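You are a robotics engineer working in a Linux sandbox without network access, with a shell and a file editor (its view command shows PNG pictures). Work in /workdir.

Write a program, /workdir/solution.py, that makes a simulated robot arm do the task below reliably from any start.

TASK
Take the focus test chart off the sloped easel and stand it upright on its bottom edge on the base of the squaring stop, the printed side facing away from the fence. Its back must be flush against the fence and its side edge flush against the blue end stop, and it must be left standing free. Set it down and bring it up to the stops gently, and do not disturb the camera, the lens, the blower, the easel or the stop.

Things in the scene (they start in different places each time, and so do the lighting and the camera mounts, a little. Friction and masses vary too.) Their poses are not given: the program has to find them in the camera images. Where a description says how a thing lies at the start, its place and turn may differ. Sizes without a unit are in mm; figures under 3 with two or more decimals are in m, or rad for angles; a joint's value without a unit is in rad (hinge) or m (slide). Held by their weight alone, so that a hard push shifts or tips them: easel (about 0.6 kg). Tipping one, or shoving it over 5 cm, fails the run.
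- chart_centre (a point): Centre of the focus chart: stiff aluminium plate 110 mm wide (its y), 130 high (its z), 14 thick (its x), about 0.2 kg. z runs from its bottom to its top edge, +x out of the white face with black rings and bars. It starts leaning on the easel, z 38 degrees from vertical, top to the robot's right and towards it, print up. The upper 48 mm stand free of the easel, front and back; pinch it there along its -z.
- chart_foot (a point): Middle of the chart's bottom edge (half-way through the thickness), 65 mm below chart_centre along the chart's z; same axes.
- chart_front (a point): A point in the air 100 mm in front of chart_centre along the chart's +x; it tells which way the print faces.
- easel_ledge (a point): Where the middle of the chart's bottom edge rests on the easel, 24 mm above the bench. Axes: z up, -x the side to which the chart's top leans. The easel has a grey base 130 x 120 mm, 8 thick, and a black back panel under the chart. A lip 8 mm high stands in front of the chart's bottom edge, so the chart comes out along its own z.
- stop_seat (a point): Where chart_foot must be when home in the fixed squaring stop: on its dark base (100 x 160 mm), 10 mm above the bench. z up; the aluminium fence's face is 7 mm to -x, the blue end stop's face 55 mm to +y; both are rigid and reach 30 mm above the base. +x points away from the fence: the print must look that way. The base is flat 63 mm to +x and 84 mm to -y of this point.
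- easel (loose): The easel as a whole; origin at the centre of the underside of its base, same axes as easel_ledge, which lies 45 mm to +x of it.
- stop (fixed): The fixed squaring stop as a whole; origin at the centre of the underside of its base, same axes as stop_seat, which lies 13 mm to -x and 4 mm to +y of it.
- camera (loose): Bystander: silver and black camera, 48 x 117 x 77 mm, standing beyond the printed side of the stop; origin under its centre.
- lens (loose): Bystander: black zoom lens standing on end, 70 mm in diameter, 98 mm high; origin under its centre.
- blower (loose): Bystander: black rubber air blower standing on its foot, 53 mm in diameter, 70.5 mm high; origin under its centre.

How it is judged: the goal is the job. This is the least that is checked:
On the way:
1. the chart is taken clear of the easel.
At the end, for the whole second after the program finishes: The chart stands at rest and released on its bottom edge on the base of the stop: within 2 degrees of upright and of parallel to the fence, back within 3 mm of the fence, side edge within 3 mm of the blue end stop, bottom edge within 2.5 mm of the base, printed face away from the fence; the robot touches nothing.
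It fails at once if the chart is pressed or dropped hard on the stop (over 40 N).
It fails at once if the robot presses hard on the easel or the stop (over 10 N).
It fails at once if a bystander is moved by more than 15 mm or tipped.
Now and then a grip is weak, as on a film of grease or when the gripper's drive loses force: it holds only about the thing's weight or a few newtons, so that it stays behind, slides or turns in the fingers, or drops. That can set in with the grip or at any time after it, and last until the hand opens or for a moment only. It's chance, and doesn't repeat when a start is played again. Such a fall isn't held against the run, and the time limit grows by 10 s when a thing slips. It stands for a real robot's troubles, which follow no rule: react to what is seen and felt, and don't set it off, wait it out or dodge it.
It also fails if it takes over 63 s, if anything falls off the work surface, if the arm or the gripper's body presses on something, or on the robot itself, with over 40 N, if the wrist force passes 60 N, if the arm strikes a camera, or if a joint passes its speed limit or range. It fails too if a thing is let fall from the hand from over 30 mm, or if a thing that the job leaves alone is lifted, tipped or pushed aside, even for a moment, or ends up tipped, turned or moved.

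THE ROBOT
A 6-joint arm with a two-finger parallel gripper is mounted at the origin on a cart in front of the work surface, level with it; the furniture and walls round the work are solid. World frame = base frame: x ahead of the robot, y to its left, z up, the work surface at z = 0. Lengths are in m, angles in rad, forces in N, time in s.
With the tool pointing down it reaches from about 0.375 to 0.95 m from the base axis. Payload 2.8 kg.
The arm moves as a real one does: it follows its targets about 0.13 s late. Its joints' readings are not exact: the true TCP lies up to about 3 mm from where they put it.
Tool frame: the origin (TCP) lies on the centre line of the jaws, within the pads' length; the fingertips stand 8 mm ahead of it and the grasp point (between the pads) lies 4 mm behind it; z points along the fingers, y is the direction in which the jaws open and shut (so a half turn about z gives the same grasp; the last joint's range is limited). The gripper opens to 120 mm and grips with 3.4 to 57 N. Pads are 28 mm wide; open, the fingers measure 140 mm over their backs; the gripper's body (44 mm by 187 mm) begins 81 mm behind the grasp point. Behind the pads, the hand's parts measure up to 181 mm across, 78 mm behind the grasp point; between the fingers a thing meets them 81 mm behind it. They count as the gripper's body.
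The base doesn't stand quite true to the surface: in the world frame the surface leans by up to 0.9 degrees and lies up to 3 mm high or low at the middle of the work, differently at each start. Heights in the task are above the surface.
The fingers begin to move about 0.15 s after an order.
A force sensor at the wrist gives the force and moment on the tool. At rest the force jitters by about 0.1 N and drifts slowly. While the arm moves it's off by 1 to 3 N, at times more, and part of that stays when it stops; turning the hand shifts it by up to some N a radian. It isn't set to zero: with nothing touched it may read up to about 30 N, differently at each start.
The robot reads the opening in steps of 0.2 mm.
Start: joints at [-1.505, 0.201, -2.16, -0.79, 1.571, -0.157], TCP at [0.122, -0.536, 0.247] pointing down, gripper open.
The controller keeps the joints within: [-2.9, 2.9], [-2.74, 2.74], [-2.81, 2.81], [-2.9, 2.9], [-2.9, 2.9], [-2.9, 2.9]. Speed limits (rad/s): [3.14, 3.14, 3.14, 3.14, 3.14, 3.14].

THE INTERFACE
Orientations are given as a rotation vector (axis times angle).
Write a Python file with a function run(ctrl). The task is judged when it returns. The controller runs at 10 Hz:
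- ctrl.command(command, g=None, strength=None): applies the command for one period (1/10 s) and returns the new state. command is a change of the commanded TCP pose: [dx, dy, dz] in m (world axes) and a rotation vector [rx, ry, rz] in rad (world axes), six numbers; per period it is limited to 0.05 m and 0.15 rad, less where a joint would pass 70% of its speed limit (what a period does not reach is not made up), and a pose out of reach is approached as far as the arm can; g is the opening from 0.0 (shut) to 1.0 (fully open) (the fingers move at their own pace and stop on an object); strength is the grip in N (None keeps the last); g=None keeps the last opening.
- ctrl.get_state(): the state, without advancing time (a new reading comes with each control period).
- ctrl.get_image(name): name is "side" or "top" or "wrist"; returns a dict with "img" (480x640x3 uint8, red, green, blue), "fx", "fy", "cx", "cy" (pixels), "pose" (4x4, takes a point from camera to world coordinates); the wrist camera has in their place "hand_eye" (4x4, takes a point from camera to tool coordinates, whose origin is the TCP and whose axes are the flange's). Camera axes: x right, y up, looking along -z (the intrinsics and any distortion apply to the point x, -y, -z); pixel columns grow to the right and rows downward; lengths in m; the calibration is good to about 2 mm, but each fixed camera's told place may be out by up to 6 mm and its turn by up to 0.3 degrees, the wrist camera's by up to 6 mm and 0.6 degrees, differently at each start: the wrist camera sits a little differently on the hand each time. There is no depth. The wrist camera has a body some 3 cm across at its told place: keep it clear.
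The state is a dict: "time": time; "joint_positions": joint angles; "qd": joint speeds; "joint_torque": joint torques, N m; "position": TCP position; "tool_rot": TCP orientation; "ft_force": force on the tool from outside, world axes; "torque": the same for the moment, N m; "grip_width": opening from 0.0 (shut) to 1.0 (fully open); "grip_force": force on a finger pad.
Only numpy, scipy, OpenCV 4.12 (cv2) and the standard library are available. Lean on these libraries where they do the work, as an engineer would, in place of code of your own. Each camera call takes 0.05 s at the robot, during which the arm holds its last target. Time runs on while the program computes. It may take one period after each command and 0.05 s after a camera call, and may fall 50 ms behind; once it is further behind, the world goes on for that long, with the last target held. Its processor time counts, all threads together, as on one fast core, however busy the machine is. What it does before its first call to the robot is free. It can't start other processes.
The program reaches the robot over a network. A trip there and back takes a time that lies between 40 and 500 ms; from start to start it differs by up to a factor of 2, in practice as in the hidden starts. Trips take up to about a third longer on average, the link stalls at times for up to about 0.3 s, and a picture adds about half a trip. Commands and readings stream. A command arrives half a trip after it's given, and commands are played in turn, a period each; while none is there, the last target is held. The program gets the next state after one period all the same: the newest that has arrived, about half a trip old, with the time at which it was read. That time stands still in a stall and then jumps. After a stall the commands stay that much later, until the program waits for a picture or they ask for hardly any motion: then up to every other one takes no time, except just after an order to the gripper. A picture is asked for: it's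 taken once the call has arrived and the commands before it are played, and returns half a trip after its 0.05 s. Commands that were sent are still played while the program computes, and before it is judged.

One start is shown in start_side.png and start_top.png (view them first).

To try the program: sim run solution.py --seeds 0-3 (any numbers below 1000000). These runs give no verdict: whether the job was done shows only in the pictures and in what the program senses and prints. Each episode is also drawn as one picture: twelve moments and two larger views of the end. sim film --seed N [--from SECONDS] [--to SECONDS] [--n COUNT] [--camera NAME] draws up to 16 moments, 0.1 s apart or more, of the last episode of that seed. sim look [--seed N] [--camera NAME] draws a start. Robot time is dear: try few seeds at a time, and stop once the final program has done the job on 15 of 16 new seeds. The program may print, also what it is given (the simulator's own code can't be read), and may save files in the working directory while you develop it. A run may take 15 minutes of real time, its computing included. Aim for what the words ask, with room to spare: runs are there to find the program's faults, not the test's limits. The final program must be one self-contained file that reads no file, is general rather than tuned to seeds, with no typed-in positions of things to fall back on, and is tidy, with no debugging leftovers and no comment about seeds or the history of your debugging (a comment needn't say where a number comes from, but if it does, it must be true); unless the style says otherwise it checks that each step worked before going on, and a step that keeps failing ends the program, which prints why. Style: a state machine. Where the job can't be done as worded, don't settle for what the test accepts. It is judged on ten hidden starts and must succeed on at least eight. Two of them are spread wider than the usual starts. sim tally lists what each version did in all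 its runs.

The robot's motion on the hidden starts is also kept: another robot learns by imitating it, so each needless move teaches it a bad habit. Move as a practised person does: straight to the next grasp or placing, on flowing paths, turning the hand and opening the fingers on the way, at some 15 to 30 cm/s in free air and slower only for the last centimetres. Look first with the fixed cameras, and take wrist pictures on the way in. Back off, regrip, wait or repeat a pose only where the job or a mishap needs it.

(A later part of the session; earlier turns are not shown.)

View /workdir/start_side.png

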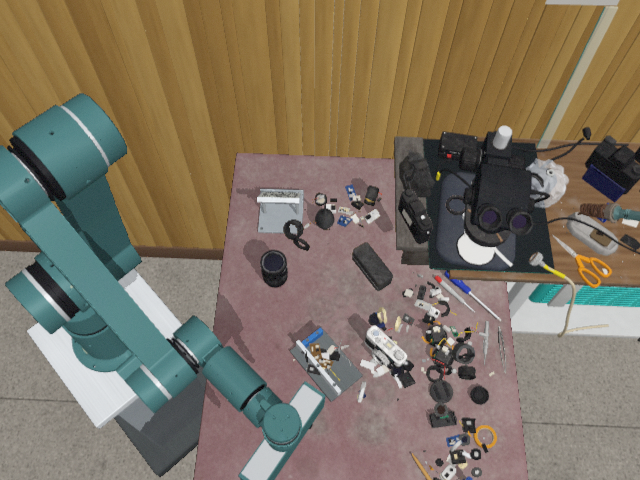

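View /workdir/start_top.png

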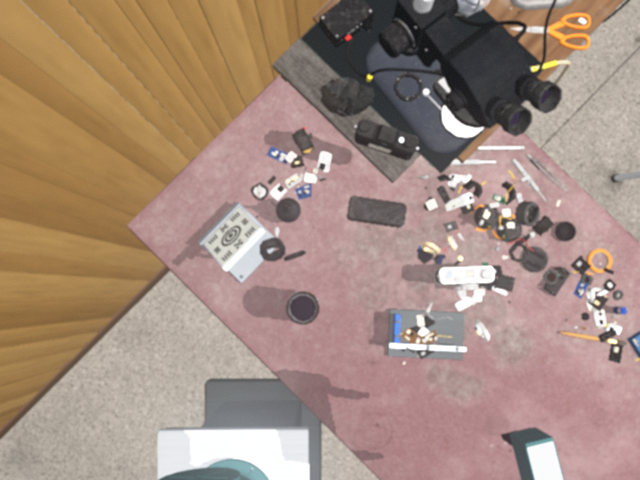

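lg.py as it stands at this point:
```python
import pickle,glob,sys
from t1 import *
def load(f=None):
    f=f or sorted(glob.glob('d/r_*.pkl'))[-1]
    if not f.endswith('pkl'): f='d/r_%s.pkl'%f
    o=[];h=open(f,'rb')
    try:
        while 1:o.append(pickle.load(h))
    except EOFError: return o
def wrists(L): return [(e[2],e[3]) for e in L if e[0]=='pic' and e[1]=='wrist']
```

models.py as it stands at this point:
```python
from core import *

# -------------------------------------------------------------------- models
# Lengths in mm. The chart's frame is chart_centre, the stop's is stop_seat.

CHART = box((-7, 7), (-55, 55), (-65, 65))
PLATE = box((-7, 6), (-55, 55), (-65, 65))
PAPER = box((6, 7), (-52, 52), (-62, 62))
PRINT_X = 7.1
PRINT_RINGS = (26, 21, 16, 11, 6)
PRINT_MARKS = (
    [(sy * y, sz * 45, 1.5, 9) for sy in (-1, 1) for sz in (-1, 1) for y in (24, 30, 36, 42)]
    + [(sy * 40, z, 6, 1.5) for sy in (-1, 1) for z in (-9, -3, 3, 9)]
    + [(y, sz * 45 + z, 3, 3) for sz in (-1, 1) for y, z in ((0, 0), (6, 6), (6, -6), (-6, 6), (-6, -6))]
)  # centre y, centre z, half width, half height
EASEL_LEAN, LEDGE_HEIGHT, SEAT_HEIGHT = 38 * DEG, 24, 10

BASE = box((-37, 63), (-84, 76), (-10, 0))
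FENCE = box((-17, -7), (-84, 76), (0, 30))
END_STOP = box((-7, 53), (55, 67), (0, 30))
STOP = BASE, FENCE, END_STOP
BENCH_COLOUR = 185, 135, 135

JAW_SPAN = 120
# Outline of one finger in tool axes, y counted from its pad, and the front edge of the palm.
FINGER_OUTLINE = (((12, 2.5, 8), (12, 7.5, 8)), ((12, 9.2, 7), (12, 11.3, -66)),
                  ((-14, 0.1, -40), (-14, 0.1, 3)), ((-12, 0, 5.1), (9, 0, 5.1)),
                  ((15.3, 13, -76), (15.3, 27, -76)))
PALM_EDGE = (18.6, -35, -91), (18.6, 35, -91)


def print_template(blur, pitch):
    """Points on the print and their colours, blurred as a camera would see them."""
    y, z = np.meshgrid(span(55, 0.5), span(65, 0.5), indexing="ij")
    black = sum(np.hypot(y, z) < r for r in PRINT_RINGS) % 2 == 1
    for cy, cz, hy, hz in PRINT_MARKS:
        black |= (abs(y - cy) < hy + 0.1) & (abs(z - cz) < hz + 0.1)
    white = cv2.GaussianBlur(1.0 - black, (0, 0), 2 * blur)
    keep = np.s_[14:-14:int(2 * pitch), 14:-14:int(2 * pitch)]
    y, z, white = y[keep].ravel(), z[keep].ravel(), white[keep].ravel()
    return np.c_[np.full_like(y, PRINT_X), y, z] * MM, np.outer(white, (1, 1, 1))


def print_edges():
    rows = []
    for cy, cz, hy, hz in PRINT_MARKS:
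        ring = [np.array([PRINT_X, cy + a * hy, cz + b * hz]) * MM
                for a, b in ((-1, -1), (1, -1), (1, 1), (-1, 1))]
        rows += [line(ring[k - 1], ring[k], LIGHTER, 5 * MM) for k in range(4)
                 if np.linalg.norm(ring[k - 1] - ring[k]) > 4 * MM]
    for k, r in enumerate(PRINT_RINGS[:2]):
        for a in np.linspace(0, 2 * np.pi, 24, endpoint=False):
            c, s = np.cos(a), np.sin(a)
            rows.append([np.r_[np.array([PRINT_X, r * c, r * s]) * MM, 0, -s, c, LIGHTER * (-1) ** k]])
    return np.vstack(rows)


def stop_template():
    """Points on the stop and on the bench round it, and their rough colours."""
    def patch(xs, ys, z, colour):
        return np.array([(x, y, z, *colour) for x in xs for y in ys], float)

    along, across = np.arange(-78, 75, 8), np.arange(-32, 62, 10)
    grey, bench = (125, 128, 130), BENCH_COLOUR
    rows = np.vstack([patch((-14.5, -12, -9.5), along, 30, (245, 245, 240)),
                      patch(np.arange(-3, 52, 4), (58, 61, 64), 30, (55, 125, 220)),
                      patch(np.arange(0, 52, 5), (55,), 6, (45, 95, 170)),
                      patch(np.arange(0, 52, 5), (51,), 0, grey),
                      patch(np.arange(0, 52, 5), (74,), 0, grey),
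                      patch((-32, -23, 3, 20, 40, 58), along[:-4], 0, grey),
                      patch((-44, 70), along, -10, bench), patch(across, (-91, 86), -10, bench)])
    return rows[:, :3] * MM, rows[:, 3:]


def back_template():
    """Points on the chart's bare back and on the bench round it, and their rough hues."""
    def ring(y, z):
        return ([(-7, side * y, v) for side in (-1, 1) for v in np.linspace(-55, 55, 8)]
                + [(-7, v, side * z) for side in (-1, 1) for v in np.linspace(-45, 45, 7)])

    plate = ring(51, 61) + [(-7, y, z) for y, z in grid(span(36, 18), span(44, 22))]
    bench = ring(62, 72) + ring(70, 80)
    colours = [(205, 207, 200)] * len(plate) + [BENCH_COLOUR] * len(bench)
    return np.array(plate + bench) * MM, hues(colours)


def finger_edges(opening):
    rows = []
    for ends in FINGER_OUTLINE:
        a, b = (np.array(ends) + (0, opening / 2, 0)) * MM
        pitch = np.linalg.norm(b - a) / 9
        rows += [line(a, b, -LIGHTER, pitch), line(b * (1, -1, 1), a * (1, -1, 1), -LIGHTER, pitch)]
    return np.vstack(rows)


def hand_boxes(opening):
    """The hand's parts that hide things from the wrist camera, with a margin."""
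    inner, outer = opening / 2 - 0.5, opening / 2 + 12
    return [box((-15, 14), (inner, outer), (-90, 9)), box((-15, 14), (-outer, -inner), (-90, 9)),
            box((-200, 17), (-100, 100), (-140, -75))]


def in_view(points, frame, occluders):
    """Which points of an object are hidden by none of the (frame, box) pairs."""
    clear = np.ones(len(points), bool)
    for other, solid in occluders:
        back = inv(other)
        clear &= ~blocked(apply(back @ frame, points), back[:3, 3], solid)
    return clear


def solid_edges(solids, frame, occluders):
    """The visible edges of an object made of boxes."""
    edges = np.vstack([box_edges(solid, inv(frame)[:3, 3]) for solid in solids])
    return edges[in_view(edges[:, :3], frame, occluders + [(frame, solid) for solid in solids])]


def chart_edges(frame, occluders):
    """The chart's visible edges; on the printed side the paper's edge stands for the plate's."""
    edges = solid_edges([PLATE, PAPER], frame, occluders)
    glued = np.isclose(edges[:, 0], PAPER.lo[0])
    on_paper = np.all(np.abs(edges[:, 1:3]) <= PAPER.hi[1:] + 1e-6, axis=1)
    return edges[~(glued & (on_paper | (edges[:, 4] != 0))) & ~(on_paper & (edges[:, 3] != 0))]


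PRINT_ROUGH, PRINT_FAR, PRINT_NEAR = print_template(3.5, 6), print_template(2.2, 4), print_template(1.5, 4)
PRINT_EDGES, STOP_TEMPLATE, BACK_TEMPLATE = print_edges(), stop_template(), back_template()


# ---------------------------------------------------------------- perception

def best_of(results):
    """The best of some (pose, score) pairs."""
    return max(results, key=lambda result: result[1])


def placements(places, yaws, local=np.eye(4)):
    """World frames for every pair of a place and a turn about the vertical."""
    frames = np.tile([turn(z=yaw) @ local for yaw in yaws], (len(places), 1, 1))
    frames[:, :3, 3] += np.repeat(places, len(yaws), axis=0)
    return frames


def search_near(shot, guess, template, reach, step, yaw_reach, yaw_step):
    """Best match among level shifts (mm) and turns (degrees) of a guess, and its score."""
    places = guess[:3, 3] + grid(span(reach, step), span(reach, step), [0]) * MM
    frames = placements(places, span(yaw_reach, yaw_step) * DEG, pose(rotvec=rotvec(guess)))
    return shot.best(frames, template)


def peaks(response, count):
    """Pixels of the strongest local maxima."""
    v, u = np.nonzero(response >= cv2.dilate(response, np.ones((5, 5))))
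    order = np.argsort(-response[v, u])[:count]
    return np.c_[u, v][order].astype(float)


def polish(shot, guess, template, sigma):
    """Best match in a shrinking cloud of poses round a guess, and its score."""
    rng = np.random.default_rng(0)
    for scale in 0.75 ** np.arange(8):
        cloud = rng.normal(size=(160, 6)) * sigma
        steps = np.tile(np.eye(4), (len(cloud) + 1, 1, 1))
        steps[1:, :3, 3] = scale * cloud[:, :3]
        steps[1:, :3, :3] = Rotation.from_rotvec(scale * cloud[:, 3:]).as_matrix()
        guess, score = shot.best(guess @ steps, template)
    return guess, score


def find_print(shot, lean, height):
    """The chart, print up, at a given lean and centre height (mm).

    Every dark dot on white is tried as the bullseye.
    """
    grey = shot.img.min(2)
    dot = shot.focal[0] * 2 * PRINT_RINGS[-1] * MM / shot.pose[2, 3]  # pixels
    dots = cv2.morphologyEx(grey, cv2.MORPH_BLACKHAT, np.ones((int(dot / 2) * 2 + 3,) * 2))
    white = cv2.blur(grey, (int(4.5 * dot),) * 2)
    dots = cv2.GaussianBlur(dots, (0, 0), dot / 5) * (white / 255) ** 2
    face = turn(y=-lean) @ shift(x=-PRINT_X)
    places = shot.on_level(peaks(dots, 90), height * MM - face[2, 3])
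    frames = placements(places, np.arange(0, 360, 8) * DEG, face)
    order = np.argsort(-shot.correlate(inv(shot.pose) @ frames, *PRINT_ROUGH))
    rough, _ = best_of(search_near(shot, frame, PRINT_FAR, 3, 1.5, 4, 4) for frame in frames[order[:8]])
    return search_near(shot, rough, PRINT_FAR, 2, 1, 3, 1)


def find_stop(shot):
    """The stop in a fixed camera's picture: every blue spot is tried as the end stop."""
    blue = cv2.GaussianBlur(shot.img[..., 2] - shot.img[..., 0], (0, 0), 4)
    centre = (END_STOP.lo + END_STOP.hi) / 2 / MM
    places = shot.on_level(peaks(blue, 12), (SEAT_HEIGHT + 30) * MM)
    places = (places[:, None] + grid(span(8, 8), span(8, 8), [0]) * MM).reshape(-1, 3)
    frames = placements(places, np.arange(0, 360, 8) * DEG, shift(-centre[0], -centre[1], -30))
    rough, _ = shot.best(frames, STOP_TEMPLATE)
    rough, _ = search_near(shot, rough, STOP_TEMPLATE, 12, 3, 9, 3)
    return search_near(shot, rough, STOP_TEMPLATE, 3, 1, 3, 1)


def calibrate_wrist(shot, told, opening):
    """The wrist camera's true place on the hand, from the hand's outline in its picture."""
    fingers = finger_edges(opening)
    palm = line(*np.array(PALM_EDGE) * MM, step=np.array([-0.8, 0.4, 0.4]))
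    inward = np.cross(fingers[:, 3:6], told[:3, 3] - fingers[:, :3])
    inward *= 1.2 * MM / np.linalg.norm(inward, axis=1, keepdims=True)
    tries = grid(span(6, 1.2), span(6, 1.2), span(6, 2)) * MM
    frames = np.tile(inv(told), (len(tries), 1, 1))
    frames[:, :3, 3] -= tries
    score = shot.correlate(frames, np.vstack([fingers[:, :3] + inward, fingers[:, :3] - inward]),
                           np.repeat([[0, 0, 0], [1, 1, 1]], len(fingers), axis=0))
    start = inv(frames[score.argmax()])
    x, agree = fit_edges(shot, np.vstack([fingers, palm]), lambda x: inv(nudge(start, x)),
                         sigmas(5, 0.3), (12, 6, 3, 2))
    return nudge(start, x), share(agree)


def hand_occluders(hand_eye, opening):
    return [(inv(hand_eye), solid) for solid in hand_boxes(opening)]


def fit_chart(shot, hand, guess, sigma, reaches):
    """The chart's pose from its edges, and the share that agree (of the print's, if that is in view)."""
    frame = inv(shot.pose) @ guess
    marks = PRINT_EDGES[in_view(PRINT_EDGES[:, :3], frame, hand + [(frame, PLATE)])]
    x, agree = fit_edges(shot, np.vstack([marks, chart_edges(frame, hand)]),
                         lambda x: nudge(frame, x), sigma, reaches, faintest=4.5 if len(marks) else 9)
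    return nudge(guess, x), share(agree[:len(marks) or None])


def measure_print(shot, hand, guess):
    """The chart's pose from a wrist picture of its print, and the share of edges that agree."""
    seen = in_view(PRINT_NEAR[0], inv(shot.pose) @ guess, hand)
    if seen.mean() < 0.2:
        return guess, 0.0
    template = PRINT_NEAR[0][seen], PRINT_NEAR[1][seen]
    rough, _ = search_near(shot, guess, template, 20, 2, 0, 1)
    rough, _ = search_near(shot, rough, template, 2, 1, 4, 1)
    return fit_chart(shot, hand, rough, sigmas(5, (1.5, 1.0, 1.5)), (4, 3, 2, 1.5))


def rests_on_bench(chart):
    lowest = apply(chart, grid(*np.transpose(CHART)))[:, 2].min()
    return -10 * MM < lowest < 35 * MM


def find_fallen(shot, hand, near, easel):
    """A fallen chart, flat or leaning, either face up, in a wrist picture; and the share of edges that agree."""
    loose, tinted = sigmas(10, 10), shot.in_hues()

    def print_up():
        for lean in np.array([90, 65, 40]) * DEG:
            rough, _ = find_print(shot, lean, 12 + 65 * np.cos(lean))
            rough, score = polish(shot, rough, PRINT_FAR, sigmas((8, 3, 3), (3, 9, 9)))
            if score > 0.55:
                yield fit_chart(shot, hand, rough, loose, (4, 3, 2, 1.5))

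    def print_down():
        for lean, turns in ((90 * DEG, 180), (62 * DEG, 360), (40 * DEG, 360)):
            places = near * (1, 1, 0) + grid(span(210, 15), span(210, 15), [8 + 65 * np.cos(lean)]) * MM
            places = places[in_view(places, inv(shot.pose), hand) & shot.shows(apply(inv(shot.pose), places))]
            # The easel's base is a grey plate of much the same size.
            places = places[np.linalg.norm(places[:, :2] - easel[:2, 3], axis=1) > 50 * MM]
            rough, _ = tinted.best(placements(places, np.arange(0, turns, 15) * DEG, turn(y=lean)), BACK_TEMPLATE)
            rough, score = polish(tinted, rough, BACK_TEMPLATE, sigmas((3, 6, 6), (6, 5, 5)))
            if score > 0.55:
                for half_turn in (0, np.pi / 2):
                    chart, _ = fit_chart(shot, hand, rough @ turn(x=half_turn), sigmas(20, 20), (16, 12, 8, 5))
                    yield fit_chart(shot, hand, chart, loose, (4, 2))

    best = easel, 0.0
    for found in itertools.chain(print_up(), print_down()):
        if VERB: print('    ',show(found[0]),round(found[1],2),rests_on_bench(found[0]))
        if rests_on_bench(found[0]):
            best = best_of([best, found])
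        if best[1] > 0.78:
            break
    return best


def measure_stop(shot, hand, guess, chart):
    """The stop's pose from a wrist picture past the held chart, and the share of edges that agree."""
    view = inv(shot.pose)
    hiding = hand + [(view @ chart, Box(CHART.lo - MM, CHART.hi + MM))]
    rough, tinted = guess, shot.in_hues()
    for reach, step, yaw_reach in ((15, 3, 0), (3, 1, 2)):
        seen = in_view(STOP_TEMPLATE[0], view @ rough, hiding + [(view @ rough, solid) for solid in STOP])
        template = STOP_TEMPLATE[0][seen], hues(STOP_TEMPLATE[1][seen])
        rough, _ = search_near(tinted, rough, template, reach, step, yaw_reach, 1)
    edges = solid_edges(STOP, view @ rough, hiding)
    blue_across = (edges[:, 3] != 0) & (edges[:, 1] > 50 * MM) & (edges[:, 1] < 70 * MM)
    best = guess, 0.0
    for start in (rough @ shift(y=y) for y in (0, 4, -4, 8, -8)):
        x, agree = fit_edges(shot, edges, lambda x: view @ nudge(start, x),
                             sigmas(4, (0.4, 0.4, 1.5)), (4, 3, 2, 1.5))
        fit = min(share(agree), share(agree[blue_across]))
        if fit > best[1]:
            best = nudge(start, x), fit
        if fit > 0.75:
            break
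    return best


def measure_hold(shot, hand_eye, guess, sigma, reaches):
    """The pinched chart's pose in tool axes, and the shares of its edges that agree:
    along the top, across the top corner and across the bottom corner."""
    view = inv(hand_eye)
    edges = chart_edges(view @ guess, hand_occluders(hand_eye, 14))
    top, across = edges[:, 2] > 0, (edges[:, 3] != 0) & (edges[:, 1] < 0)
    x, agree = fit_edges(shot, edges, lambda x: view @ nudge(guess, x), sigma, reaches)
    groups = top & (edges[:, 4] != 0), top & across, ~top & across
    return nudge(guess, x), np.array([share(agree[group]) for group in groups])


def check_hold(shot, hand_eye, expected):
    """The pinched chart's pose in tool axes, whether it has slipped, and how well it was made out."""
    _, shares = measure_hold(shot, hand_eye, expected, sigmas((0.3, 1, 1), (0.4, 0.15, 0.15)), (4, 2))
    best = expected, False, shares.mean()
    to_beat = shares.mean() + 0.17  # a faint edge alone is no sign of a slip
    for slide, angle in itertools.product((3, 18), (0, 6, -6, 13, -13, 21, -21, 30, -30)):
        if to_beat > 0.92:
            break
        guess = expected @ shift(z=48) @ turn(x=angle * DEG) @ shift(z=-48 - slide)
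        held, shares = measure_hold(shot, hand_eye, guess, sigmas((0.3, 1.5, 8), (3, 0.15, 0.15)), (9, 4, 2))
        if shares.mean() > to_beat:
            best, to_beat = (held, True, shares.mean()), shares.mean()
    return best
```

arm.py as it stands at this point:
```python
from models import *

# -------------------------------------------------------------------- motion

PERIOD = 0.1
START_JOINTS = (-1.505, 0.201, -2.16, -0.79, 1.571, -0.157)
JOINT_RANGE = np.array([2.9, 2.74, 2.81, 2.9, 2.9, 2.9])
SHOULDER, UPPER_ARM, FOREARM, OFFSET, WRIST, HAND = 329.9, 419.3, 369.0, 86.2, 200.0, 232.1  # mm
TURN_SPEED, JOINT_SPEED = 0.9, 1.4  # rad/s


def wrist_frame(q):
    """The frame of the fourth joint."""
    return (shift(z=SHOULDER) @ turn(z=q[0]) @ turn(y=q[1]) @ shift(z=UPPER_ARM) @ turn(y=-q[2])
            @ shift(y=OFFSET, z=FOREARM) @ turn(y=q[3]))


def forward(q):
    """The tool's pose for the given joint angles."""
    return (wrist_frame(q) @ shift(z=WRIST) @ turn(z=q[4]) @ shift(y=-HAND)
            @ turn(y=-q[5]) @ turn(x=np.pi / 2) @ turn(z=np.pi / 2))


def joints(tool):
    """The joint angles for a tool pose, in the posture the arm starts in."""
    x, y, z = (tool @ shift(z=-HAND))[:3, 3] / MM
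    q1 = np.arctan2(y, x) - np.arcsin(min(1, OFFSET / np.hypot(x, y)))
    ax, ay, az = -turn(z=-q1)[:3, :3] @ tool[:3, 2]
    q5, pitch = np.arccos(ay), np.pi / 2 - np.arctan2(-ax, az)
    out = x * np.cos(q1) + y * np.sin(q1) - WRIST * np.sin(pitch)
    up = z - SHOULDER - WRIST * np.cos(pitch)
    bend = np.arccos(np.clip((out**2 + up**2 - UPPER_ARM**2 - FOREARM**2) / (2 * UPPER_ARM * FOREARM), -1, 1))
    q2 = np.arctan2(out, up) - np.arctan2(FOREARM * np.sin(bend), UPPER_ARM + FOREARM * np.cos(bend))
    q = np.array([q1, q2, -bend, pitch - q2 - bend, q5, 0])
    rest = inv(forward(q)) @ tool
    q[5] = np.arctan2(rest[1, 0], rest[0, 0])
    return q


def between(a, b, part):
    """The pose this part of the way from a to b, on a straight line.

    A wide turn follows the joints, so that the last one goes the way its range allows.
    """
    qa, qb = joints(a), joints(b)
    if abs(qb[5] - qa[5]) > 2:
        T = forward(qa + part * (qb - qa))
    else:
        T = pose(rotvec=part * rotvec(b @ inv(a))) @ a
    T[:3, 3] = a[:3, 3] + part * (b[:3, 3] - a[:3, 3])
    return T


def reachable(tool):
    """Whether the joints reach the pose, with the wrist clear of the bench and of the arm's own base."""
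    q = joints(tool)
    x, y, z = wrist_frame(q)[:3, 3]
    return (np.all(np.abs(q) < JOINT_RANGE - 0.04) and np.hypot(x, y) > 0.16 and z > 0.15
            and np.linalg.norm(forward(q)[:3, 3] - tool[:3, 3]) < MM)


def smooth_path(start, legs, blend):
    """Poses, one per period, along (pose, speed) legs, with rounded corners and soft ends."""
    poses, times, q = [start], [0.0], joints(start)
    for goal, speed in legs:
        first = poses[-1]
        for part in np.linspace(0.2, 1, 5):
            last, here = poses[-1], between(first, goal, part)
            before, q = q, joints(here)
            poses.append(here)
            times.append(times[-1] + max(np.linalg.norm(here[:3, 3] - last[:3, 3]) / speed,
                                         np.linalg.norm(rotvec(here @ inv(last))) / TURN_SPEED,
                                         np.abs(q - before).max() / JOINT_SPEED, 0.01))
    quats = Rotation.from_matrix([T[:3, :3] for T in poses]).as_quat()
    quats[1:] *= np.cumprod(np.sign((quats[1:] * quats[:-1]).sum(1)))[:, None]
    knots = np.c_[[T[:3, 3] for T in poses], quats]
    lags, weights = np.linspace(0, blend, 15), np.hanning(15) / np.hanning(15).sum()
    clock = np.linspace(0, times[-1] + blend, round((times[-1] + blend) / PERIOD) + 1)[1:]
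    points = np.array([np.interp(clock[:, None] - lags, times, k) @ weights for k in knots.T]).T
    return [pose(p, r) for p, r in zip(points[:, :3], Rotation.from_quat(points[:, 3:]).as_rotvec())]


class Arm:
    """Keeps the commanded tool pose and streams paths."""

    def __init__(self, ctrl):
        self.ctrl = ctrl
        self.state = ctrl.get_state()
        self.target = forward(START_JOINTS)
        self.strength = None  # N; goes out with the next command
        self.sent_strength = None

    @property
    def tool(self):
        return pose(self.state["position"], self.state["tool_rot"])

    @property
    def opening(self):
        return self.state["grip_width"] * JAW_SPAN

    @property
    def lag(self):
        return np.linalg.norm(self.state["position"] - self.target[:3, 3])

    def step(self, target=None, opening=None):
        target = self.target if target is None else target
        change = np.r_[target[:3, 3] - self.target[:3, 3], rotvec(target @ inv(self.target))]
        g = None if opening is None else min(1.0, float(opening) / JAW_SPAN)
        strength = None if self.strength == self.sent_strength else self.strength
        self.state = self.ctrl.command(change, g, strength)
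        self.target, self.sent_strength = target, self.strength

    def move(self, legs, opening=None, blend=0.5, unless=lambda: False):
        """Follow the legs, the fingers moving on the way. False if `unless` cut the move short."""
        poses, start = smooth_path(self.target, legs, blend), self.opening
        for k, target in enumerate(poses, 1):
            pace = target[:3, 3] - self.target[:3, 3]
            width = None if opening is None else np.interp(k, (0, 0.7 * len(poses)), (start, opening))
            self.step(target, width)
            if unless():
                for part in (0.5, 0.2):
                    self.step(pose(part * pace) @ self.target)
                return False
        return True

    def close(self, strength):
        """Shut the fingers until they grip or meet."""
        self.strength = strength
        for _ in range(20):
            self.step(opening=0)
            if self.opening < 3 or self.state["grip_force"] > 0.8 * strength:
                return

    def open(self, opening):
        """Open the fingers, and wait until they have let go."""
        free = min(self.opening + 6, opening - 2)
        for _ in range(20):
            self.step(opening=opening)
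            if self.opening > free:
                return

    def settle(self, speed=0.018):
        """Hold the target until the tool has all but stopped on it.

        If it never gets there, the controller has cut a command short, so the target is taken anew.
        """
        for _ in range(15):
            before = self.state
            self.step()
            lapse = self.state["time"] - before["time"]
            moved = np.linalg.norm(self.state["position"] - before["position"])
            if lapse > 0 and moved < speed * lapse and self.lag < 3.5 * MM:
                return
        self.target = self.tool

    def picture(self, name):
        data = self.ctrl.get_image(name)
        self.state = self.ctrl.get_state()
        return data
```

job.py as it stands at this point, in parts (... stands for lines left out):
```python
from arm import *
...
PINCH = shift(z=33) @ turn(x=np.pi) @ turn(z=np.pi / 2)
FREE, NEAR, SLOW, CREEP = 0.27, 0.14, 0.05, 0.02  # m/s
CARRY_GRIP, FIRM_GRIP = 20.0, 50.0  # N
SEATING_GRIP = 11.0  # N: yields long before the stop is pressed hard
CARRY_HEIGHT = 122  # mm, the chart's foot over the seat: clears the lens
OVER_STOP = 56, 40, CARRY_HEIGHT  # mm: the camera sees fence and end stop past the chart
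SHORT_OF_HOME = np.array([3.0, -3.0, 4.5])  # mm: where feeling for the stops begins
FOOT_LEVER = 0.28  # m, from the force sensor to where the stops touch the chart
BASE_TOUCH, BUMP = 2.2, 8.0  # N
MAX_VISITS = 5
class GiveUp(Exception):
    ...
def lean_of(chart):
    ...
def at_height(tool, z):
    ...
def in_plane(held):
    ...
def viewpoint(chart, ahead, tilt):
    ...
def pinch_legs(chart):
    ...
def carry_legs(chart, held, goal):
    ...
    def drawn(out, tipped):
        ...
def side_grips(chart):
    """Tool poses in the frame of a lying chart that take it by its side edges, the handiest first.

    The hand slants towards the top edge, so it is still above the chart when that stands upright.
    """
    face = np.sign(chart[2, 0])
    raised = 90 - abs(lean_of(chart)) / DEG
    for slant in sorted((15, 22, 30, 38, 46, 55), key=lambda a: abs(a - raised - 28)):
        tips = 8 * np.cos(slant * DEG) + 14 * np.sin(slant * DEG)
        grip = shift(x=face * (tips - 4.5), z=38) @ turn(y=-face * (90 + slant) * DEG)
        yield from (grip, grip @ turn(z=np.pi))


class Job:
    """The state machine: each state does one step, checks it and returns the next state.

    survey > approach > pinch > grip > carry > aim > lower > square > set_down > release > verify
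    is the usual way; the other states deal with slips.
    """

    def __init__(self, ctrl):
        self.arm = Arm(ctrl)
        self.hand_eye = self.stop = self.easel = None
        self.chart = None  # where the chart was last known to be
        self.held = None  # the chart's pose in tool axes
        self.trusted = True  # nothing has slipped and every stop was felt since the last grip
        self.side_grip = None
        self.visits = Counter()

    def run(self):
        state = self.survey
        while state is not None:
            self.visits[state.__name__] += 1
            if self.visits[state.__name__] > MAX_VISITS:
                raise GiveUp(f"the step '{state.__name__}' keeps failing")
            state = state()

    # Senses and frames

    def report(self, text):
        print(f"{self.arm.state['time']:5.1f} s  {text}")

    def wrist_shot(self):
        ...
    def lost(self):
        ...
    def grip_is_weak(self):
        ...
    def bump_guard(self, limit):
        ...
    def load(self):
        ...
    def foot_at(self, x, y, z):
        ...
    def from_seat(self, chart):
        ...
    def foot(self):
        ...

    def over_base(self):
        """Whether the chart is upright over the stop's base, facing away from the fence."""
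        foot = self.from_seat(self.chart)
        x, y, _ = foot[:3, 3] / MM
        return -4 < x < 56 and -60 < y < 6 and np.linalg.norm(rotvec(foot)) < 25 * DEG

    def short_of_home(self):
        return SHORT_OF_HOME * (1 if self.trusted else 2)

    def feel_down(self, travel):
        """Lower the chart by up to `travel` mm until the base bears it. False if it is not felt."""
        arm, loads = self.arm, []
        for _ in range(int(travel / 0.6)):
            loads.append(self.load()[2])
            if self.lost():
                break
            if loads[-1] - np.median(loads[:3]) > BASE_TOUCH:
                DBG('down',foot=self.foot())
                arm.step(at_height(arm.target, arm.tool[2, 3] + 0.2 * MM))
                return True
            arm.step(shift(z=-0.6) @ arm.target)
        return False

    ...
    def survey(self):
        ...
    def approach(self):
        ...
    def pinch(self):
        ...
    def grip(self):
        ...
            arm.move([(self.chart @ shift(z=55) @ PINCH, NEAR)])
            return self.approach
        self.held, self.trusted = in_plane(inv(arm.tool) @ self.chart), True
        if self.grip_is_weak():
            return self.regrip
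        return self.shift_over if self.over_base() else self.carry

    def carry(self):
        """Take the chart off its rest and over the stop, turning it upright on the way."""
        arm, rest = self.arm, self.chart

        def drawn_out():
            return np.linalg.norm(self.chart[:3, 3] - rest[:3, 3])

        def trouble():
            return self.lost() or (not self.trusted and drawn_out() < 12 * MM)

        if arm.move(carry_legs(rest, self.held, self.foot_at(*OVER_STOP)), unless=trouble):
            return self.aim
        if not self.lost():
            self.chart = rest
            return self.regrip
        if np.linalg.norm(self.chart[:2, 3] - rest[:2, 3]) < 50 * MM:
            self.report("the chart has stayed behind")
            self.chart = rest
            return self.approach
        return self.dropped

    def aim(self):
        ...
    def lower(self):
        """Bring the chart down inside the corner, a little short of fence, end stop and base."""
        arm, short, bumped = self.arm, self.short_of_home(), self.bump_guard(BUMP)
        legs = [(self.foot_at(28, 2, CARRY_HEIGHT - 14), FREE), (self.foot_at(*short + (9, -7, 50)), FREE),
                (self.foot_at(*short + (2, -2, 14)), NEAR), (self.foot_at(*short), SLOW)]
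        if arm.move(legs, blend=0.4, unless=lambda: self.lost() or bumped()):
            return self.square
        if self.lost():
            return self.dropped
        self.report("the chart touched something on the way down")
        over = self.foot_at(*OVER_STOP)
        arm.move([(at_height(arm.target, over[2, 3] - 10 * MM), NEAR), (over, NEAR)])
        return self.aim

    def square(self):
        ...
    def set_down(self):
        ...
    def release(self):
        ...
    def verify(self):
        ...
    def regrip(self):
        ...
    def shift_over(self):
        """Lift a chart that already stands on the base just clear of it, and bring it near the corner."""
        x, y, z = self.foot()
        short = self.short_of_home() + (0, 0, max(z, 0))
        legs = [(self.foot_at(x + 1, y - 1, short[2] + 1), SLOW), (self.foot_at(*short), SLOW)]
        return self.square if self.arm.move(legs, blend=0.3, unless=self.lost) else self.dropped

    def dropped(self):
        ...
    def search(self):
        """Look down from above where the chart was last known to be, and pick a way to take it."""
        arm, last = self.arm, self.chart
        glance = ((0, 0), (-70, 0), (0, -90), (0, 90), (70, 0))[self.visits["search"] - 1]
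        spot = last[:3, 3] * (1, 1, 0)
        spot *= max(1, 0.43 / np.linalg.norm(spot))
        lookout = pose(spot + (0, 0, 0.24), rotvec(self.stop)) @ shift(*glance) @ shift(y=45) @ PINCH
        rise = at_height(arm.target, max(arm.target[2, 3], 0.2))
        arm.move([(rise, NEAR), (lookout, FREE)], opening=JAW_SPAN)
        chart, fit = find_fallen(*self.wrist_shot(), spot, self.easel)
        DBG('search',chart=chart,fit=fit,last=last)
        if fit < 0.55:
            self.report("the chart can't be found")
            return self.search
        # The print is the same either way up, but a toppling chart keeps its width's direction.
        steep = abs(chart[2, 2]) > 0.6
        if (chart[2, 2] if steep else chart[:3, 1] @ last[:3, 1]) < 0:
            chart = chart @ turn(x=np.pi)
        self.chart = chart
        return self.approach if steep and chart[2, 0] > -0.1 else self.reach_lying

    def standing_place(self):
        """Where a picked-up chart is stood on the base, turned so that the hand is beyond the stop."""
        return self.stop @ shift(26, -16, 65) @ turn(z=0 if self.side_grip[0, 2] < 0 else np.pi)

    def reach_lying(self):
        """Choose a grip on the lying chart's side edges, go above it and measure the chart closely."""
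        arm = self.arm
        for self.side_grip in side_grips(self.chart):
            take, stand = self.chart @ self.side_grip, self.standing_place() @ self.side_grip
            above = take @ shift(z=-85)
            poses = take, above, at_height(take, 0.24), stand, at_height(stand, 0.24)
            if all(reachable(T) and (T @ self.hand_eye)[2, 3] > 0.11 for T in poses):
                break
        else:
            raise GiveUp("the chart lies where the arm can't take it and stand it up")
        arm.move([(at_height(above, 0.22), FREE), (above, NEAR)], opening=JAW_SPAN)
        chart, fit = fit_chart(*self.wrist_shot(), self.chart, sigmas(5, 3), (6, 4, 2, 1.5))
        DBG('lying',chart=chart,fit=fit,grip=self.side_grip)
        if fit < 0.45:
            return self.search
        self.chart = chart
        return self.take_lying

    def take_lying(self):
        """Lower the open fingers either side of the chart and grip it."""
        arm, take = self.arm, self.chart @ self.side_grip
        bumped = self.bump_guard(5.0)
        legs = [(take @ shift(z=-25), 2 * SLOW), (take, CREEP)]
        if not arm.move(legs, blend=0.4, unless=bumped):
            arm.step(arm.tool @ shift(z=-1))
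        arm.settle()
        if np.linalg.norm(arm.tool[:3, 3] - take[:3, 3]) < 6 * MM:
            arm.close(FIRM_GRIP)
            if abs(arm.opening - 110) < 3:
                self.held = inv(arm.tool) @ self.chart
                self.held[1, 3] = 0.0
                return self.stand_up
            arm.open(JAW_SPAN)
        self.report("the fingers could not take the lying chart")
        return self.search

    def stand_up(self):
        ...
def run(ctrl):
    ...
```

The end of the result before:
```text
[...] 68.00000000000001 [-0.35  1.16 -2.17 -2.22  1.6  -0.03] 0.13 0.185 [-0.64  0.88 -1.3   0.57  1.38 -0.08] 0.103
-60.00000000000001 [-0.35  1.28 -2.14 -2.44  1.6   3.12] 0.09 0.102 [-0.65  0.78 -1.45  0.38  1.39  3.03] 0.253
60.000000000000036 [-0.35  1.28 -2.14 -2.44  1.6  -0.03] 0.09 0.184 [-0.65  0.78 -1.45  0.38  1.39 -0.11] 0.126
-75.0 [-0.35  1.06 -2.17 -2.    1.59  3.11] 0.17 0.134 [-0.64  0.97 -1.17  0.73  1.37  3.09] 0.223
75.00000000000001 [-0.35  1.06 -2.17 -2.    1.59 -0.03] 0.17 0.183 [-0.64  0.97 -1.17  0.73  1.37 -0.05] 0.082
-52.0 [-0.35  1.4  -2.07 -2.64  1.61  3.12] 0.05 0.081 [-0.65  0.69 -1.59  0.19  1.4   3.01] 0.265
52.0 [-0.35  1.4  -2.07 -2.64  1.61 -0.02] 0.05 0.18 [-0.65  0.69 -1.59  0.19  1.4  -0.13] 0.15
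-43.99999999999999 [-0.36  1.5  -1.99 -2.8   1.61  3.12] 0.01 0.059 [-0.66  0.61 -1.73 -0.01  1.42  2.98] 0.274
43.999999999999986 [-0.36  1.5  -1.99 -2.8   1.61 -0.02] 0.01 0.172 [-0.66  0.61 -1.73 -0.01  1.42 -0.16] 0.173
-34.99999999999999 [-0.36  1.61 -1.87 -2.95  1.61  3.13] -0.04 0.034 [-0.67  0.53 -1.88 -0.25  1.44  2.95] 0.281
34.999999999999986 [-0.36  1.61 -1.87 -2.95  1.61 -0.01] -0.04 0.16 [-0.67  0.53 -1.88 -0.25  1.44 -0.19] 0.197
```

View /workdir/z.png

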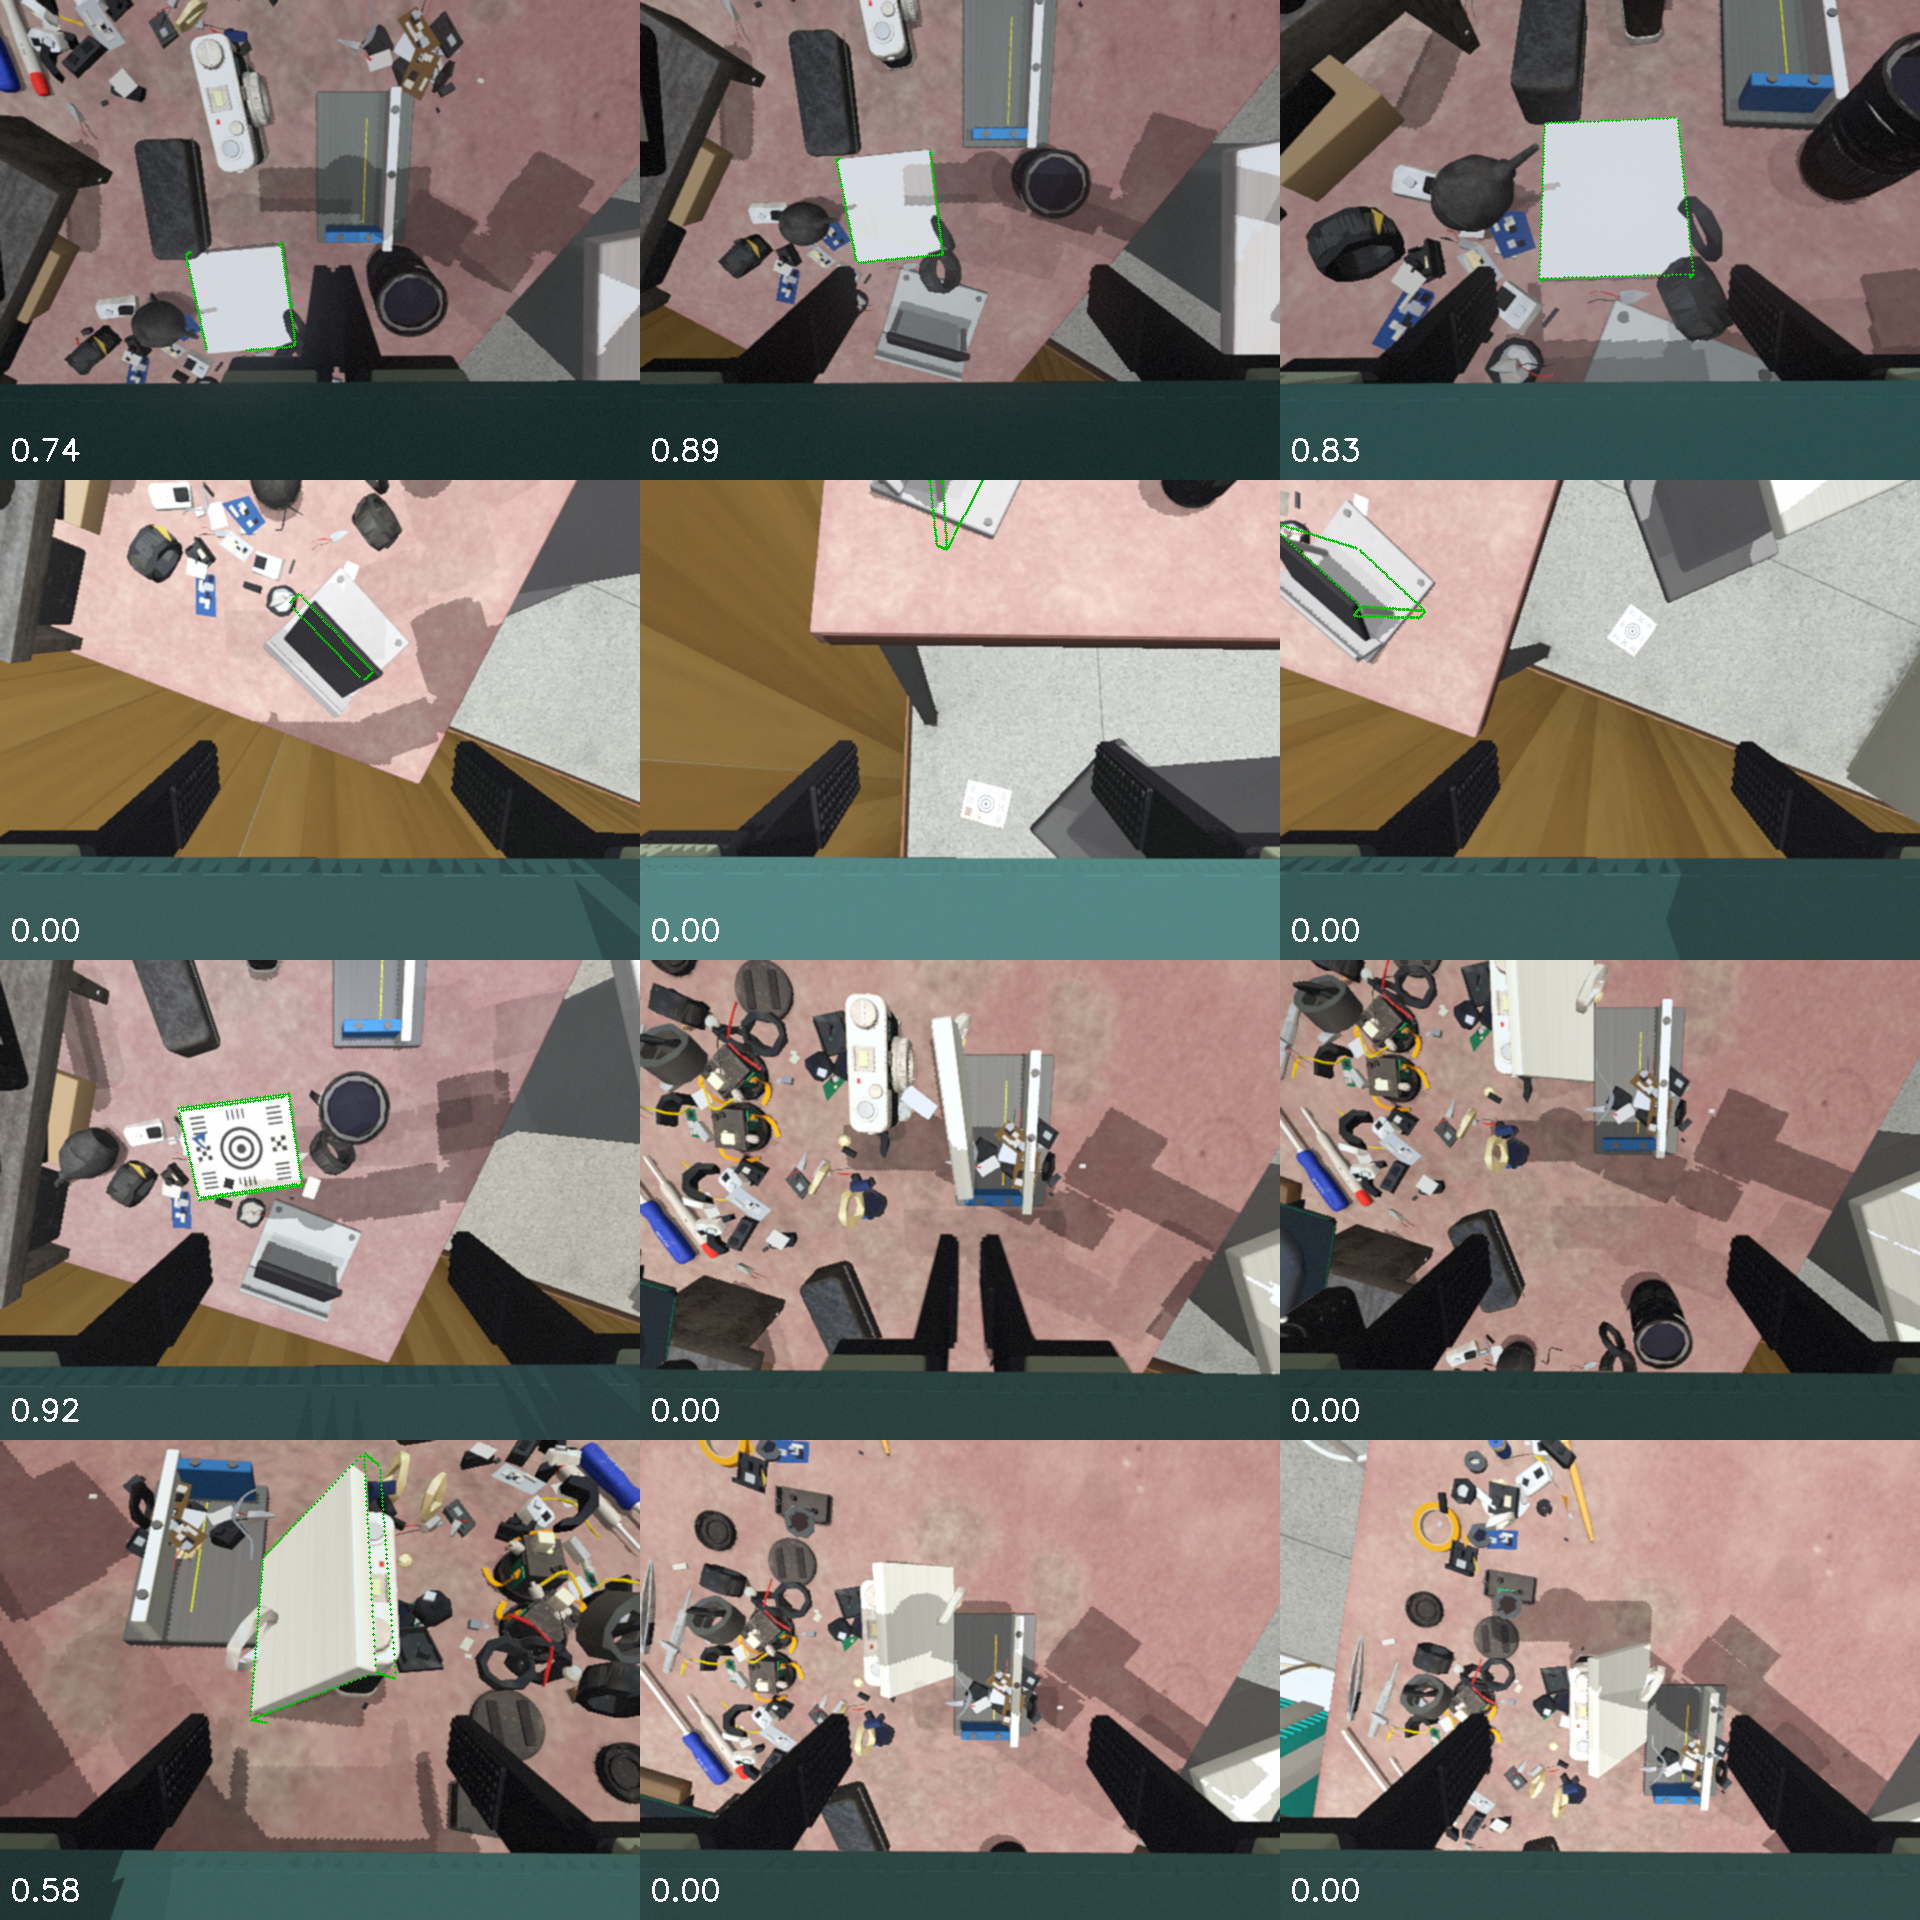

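```bash
cd /workdir; python3 - <<'E'
def edit(f):
    global s; s=open(f).read()
def rep(a,b,new):
    global s
    i=s.index(a);j=s.index(b,i) if b else len(s);s=s[:i]+new+s[j:]
def sub(a,b):
    global s
    assert a in s,a
    s=s.replace(a,b)
edit('models.py')
rep("        if VERB","        if rests_on","")
sub("for half_turn in (0, np.pi / 2):","for spin in (0, np.pi / 2):");sub("turn(x=half_turn)","turn(x=spin)")
open('models.py','w').write(s)
edit('arm.py')
sub("and z > 0.15","and z > 0.12")
open('arm.py','w').write(s)
edit('job.py')
rep("    def carry(self)","    def aim(",'''    def lift(self, legs, blend):
        """Lift the chart along the legs. Returns the state that deals with a slip, if there is one."""
        rest = self.chart

        def trouble():
            barely_lifted = np.linalg.norm(self.chart[:3, 3] - rest[:3, 3]) < 12 * MM
            return self.lost() or (barely_lifted and not self.trusted)

        if self.arm.move(legs, blend=blend, unless=trouble):
            return None
        if not self.lost():
            self.chart = rest
            return self.regrip
        if np.linalg.norm(self.chart[:2, 3] - rest[:2, 3]) > 50 * MM or self.over_base():
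            return self.dropped
        self.report("the chart has stayed behind")
        self.chart = rest
        return self.approach

    def carry(self):
        """Take the chart off its rest and over the stop, turning it upright on the way."""
        return self.lift(carry_legs(self.chart, self.held, self.foot_at(*OVER_STOP)), 0.5) or self.aim

''')
i=s.index("    def lift(");j=s.index("    def carry(");blk=s[i:j];s=s[:i]+s[j:];sub("    def feel_down(",blk+"    def feel_down(")
sub("# Senses and frames","# Senses, frames and moves that several states share")
sub("return self.square if self.arm.move(legs, blend=0.3, unless=self.lost) else self.dropped","return self.lift(legs, 0.3) or self.square")
sub('''    def short_of_home(self):''','''    def past_easel(self, point):
        """How far a point lies beyond the easel, seen from the stop (the wall is there), and that direction."""
        way = (self.easel[:3, 3] - self.stop[:3, 3]) * (1, 1, 0)
        way /= np.linalg.norm(way)
        return (point - self.easel[:3, 3]) @ way, way

    def short_of_home(self):''')
sub("((0, 0), (-70, 0), (0, -90), (0, 90), (70, 0))","((0, 0), (0, -100), (-70, 0), (0, 90), (60, -40))")
sub('''        rise = at_height(''','''        beyond, way = self.past_easel(lookout[:3, 3])
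        lookout[:3, 3] -= max(beyond, 0) * way
        rise = at_height(''')
sub("        if fit < 0.55:\n            self.report(\"the chart can't be found\")","        if fit < 0.68:\n            self.report(\"the chart can't be found\")")
sub("        return self.approach if steep and chart[2, 0] > -0.1 else self.reach_lying","""        on_easel = steep and chart[2, 0] > 0 and np.linalg.norm(chart[:2, 3] - self.easel[:2, 3]) < 40 * MM
        return self.approach if on_easel or chart[2, 2] > 0.95 else self.reach_lying""")
rep("    def reach_lying(","        arm.move([(at_height(above",'''    def side_grip_is_clear(self):
        """Whether the arm can take the chart by this grip and stand it up without meeting the bench."""
        take, stand = self.chart @ self.side_grip, self.standing_place() @ self.side_grip
        poses = take, take @ shift(z=-85), at_height(take, 0.24), stand, at_height(stand, 0.24)
        fingertips = apply(take, grid((-14, 14), (-70, 70), [8]) * MM)
        return (all(reachable(T) and (T @ self.hand_eye)[2, 3] > 0.098 for T in poses)
                and fingertips[:, 2].min() > -8 * MM
                and self.past_easel((take @ shift(z=-85 - HAND))[:3, 3])[0] < 70 * MM)

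    def reach_lying(self):
        """Choose a grip on the lying chart's side edges, go above it and measure the chart closely."""
        arm = self.arm
        for self.side_grip in side_grips(self.chart):
            if self.side_grip_is_clear():
                break
        else:
            raise GiveUp("the chart lies where the arm can't take it and stand it up")
        above = self.chart @ self.side_grip @ shift(z=-85)
''')
sub("        if fit < 0.45:\n            return self.search","        if fit < 0.6 or not rests_on_bench(chart):\n            self.report(\"the lying chart can't be measured\")\n            return self.search")
sub("legs = [(take @ shift(z=-25), 2 * SLOW), (take, CREEP)]\n        if not arm.move(legs, blend=0.4, unless=bumped):","legs = [(take @ shift(z=-60), 2 * SLOW), (take @ shift(z=-20), SLOW), (take, CREEP)]\n        if not arm.move(legs, blend=0.4, unless=bumped, coast=False):")
sub("unless=lambda: self.lost() or bumped()):","unless=lambda: self.lost() or bumped(), coast=False):")
sub("(15, 22, 30, 38, 46, 55), key=lambda a: abs(a - raised - 28)","(15, 22, 26, 30, 38, 46, 55), key=lambda a: abs(a - raised - 25)")
sub('''        self.report("the fingers could not take the lying chart")
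''','''        self.report("the fingers could not take the lying chart")
        arm.move([(arm.target @ shift(z=-40), 2 * SLOW)])
''')
open('job.py','w').write(s)
edit('arm.py')
sub("unless=lambda: False):","unless=lambda: False, coast=True):")
sub('''"""Follow the legs, the fingers moving on the way. False if `unless` cut the move short."""''','''"""Follow the legs, the fingers moving on the way.

        False if `unless` cut the move short; the arm then coasts to a stop, or stops where it is.
        """''')
sub('''                for part in (0.5, 0.2):
                    self.step(pose(part * pace) @ self.target)
''','''                for part in (0.5, 0.2):
                    self.step(pose(part * pace) @ self.target if coast else self.tool)
''')
open('arm.py','w').write(s)
edit('job.py')
sub('''        if not arm.move(legs, blend=0.4, unless=bumped, coast=False):
            arm.step(arm.tool @ shift(z=-1))
''','''        arm.move(legs, blend=0.4, unless=bumped, coast=False)
''')
open('job.py','w').write(s)
E
cat > t9.py <<'E'
from lg import *
from job import *
for f in sorted(glob.glob('d/r_*.pkl'))[5:]:
    L=load(f);N={};pic=None
    for e in L:
        if e[0]=='pic' and e[1]=='wrist': last=e
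        if e[0]=='note':
            N.setdefault(e[1],e[2])
            if e[1]=='hold' and pic is None: pic=last
    if pic is None: continue
    he=N['survey']['he'];S=Shot(pic[2]);h0=inv(PINCH);o=[]
    for sl,a in ((0,0),(6,0),(14,0),(25,0),(0,4),(8,-8),(15,15),(10,-24)):
        bel=h0@shift(z=48+sl)@turn(x=-a*DEG)@shift(z=-48);t=time.process_time()
        h,m,fit=check_hold(S,he,bel);e=inv(h0)@h@shift(z=-65)
        o.append('%s%4.0f%4.0f%3.0f'%(' *'[m],e[1,3]*1e3,e[2,3]*1e3+65,rotvec(e)[0]/DEG)+('!' if fit<.42 else ' '))
    print(f[4:-4],'|'.join(o),round(time.process_time()-t,2))
E
OMP_NUM_THREADS=1 python3 t9.py
```

```text
20832168597     0   0  0 |*  20   6  9 |*  20   7  9 |*  20   7  9 |*   1  -3  0 |*   1  -2  0 |*   1  -2  0 |*   1  -4  0  0.33
20832194979     0   0  0 |   -0   6  0 |*  -0   7  0 |*  -0   7  0 |*  -0   7  0 |*  -0   7  0 |*  -0   7  0 |*  -0   7  0  0.27
20832224756     0   0  0 |   -0   6  0 |*   0  -1  0 |*   1  -1  0 |*  -0   4  0 |*   1  -2  0 |*   0   0  0 |*   1  -2  0  0.12
21076781014     0   0  0 |* -12  -3 -5 |   -0  14  0 |*  16   4  7 |   -8   0 -4 |*  -2   8 -1 |* -52   1-22 |* -12  -3 -5  0.37
21076784043     0   0  0 |   -0   6  0 |*  18   4  8 |*   1  -3  0 |*   1  -4  0 |*   1  -3  0 |*   1  -3  0 |*   1  -3  0  0.11
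21076824496     0   0  0 |   -0   6  0 |*   0  -0 -0 |*  20   6  9 |*   0  -0 -0 |*   0  -0 -0 |*   0   0 -0 |*   0  -0 -0  0.16
21076911840     0   0  0 |   -0   6  0 |*  20   5  9 |*  20   6  9 |*   0  -2 -0 |* -11  -4 -5 |*   1  -2  0 |*   1  -3  0  0.32
21099357872     0   0  0 |   -0   6  0 |*   1  -1  0 |*   1  -2  0 |*   1  -2  0 |*  22   8  9 |*   1  -2  0 |*   1  -1  0  0.14
21100331393     0   0  0 |   -0   6  0 |*  21   4  9 |*  21   6  9 |*   1  -8 -0 |*   1  -4 -0 |*  21   5  9 |*   1  -4 -0  0.34
21101169948     0   0  0 |*   1  -4 -0 |*   1  -4 -0 |*   1  -4 -0 |*   1  -2 -0 |*   1  -1  0 |*   1  -4 -0 |*   1  -4  0  0.27
21103376565     0   0  0 |   -0   6  0 |*  24   5 10 |*  24   5 11 |*  -1   1 -0 |*  24   4 11 |*  24   5 10 |*  -0  -0 -0  0.3
21240090172     0   0  0 |   -0   6  0 |*   0  -2  0 |*   0  -1  0 |*   1  -2  0 |*   0  -2  0 |*   0  -1  0 |*   1  -2  0  0.14
21372292198     0   0  0 |*   1  -4  0 |*   1  -3  0 |*   1  -4  0 |*   1  -3  0 |*   1  -3  0 |*   1  -3  0 |*   1  -3  0  0.11
```

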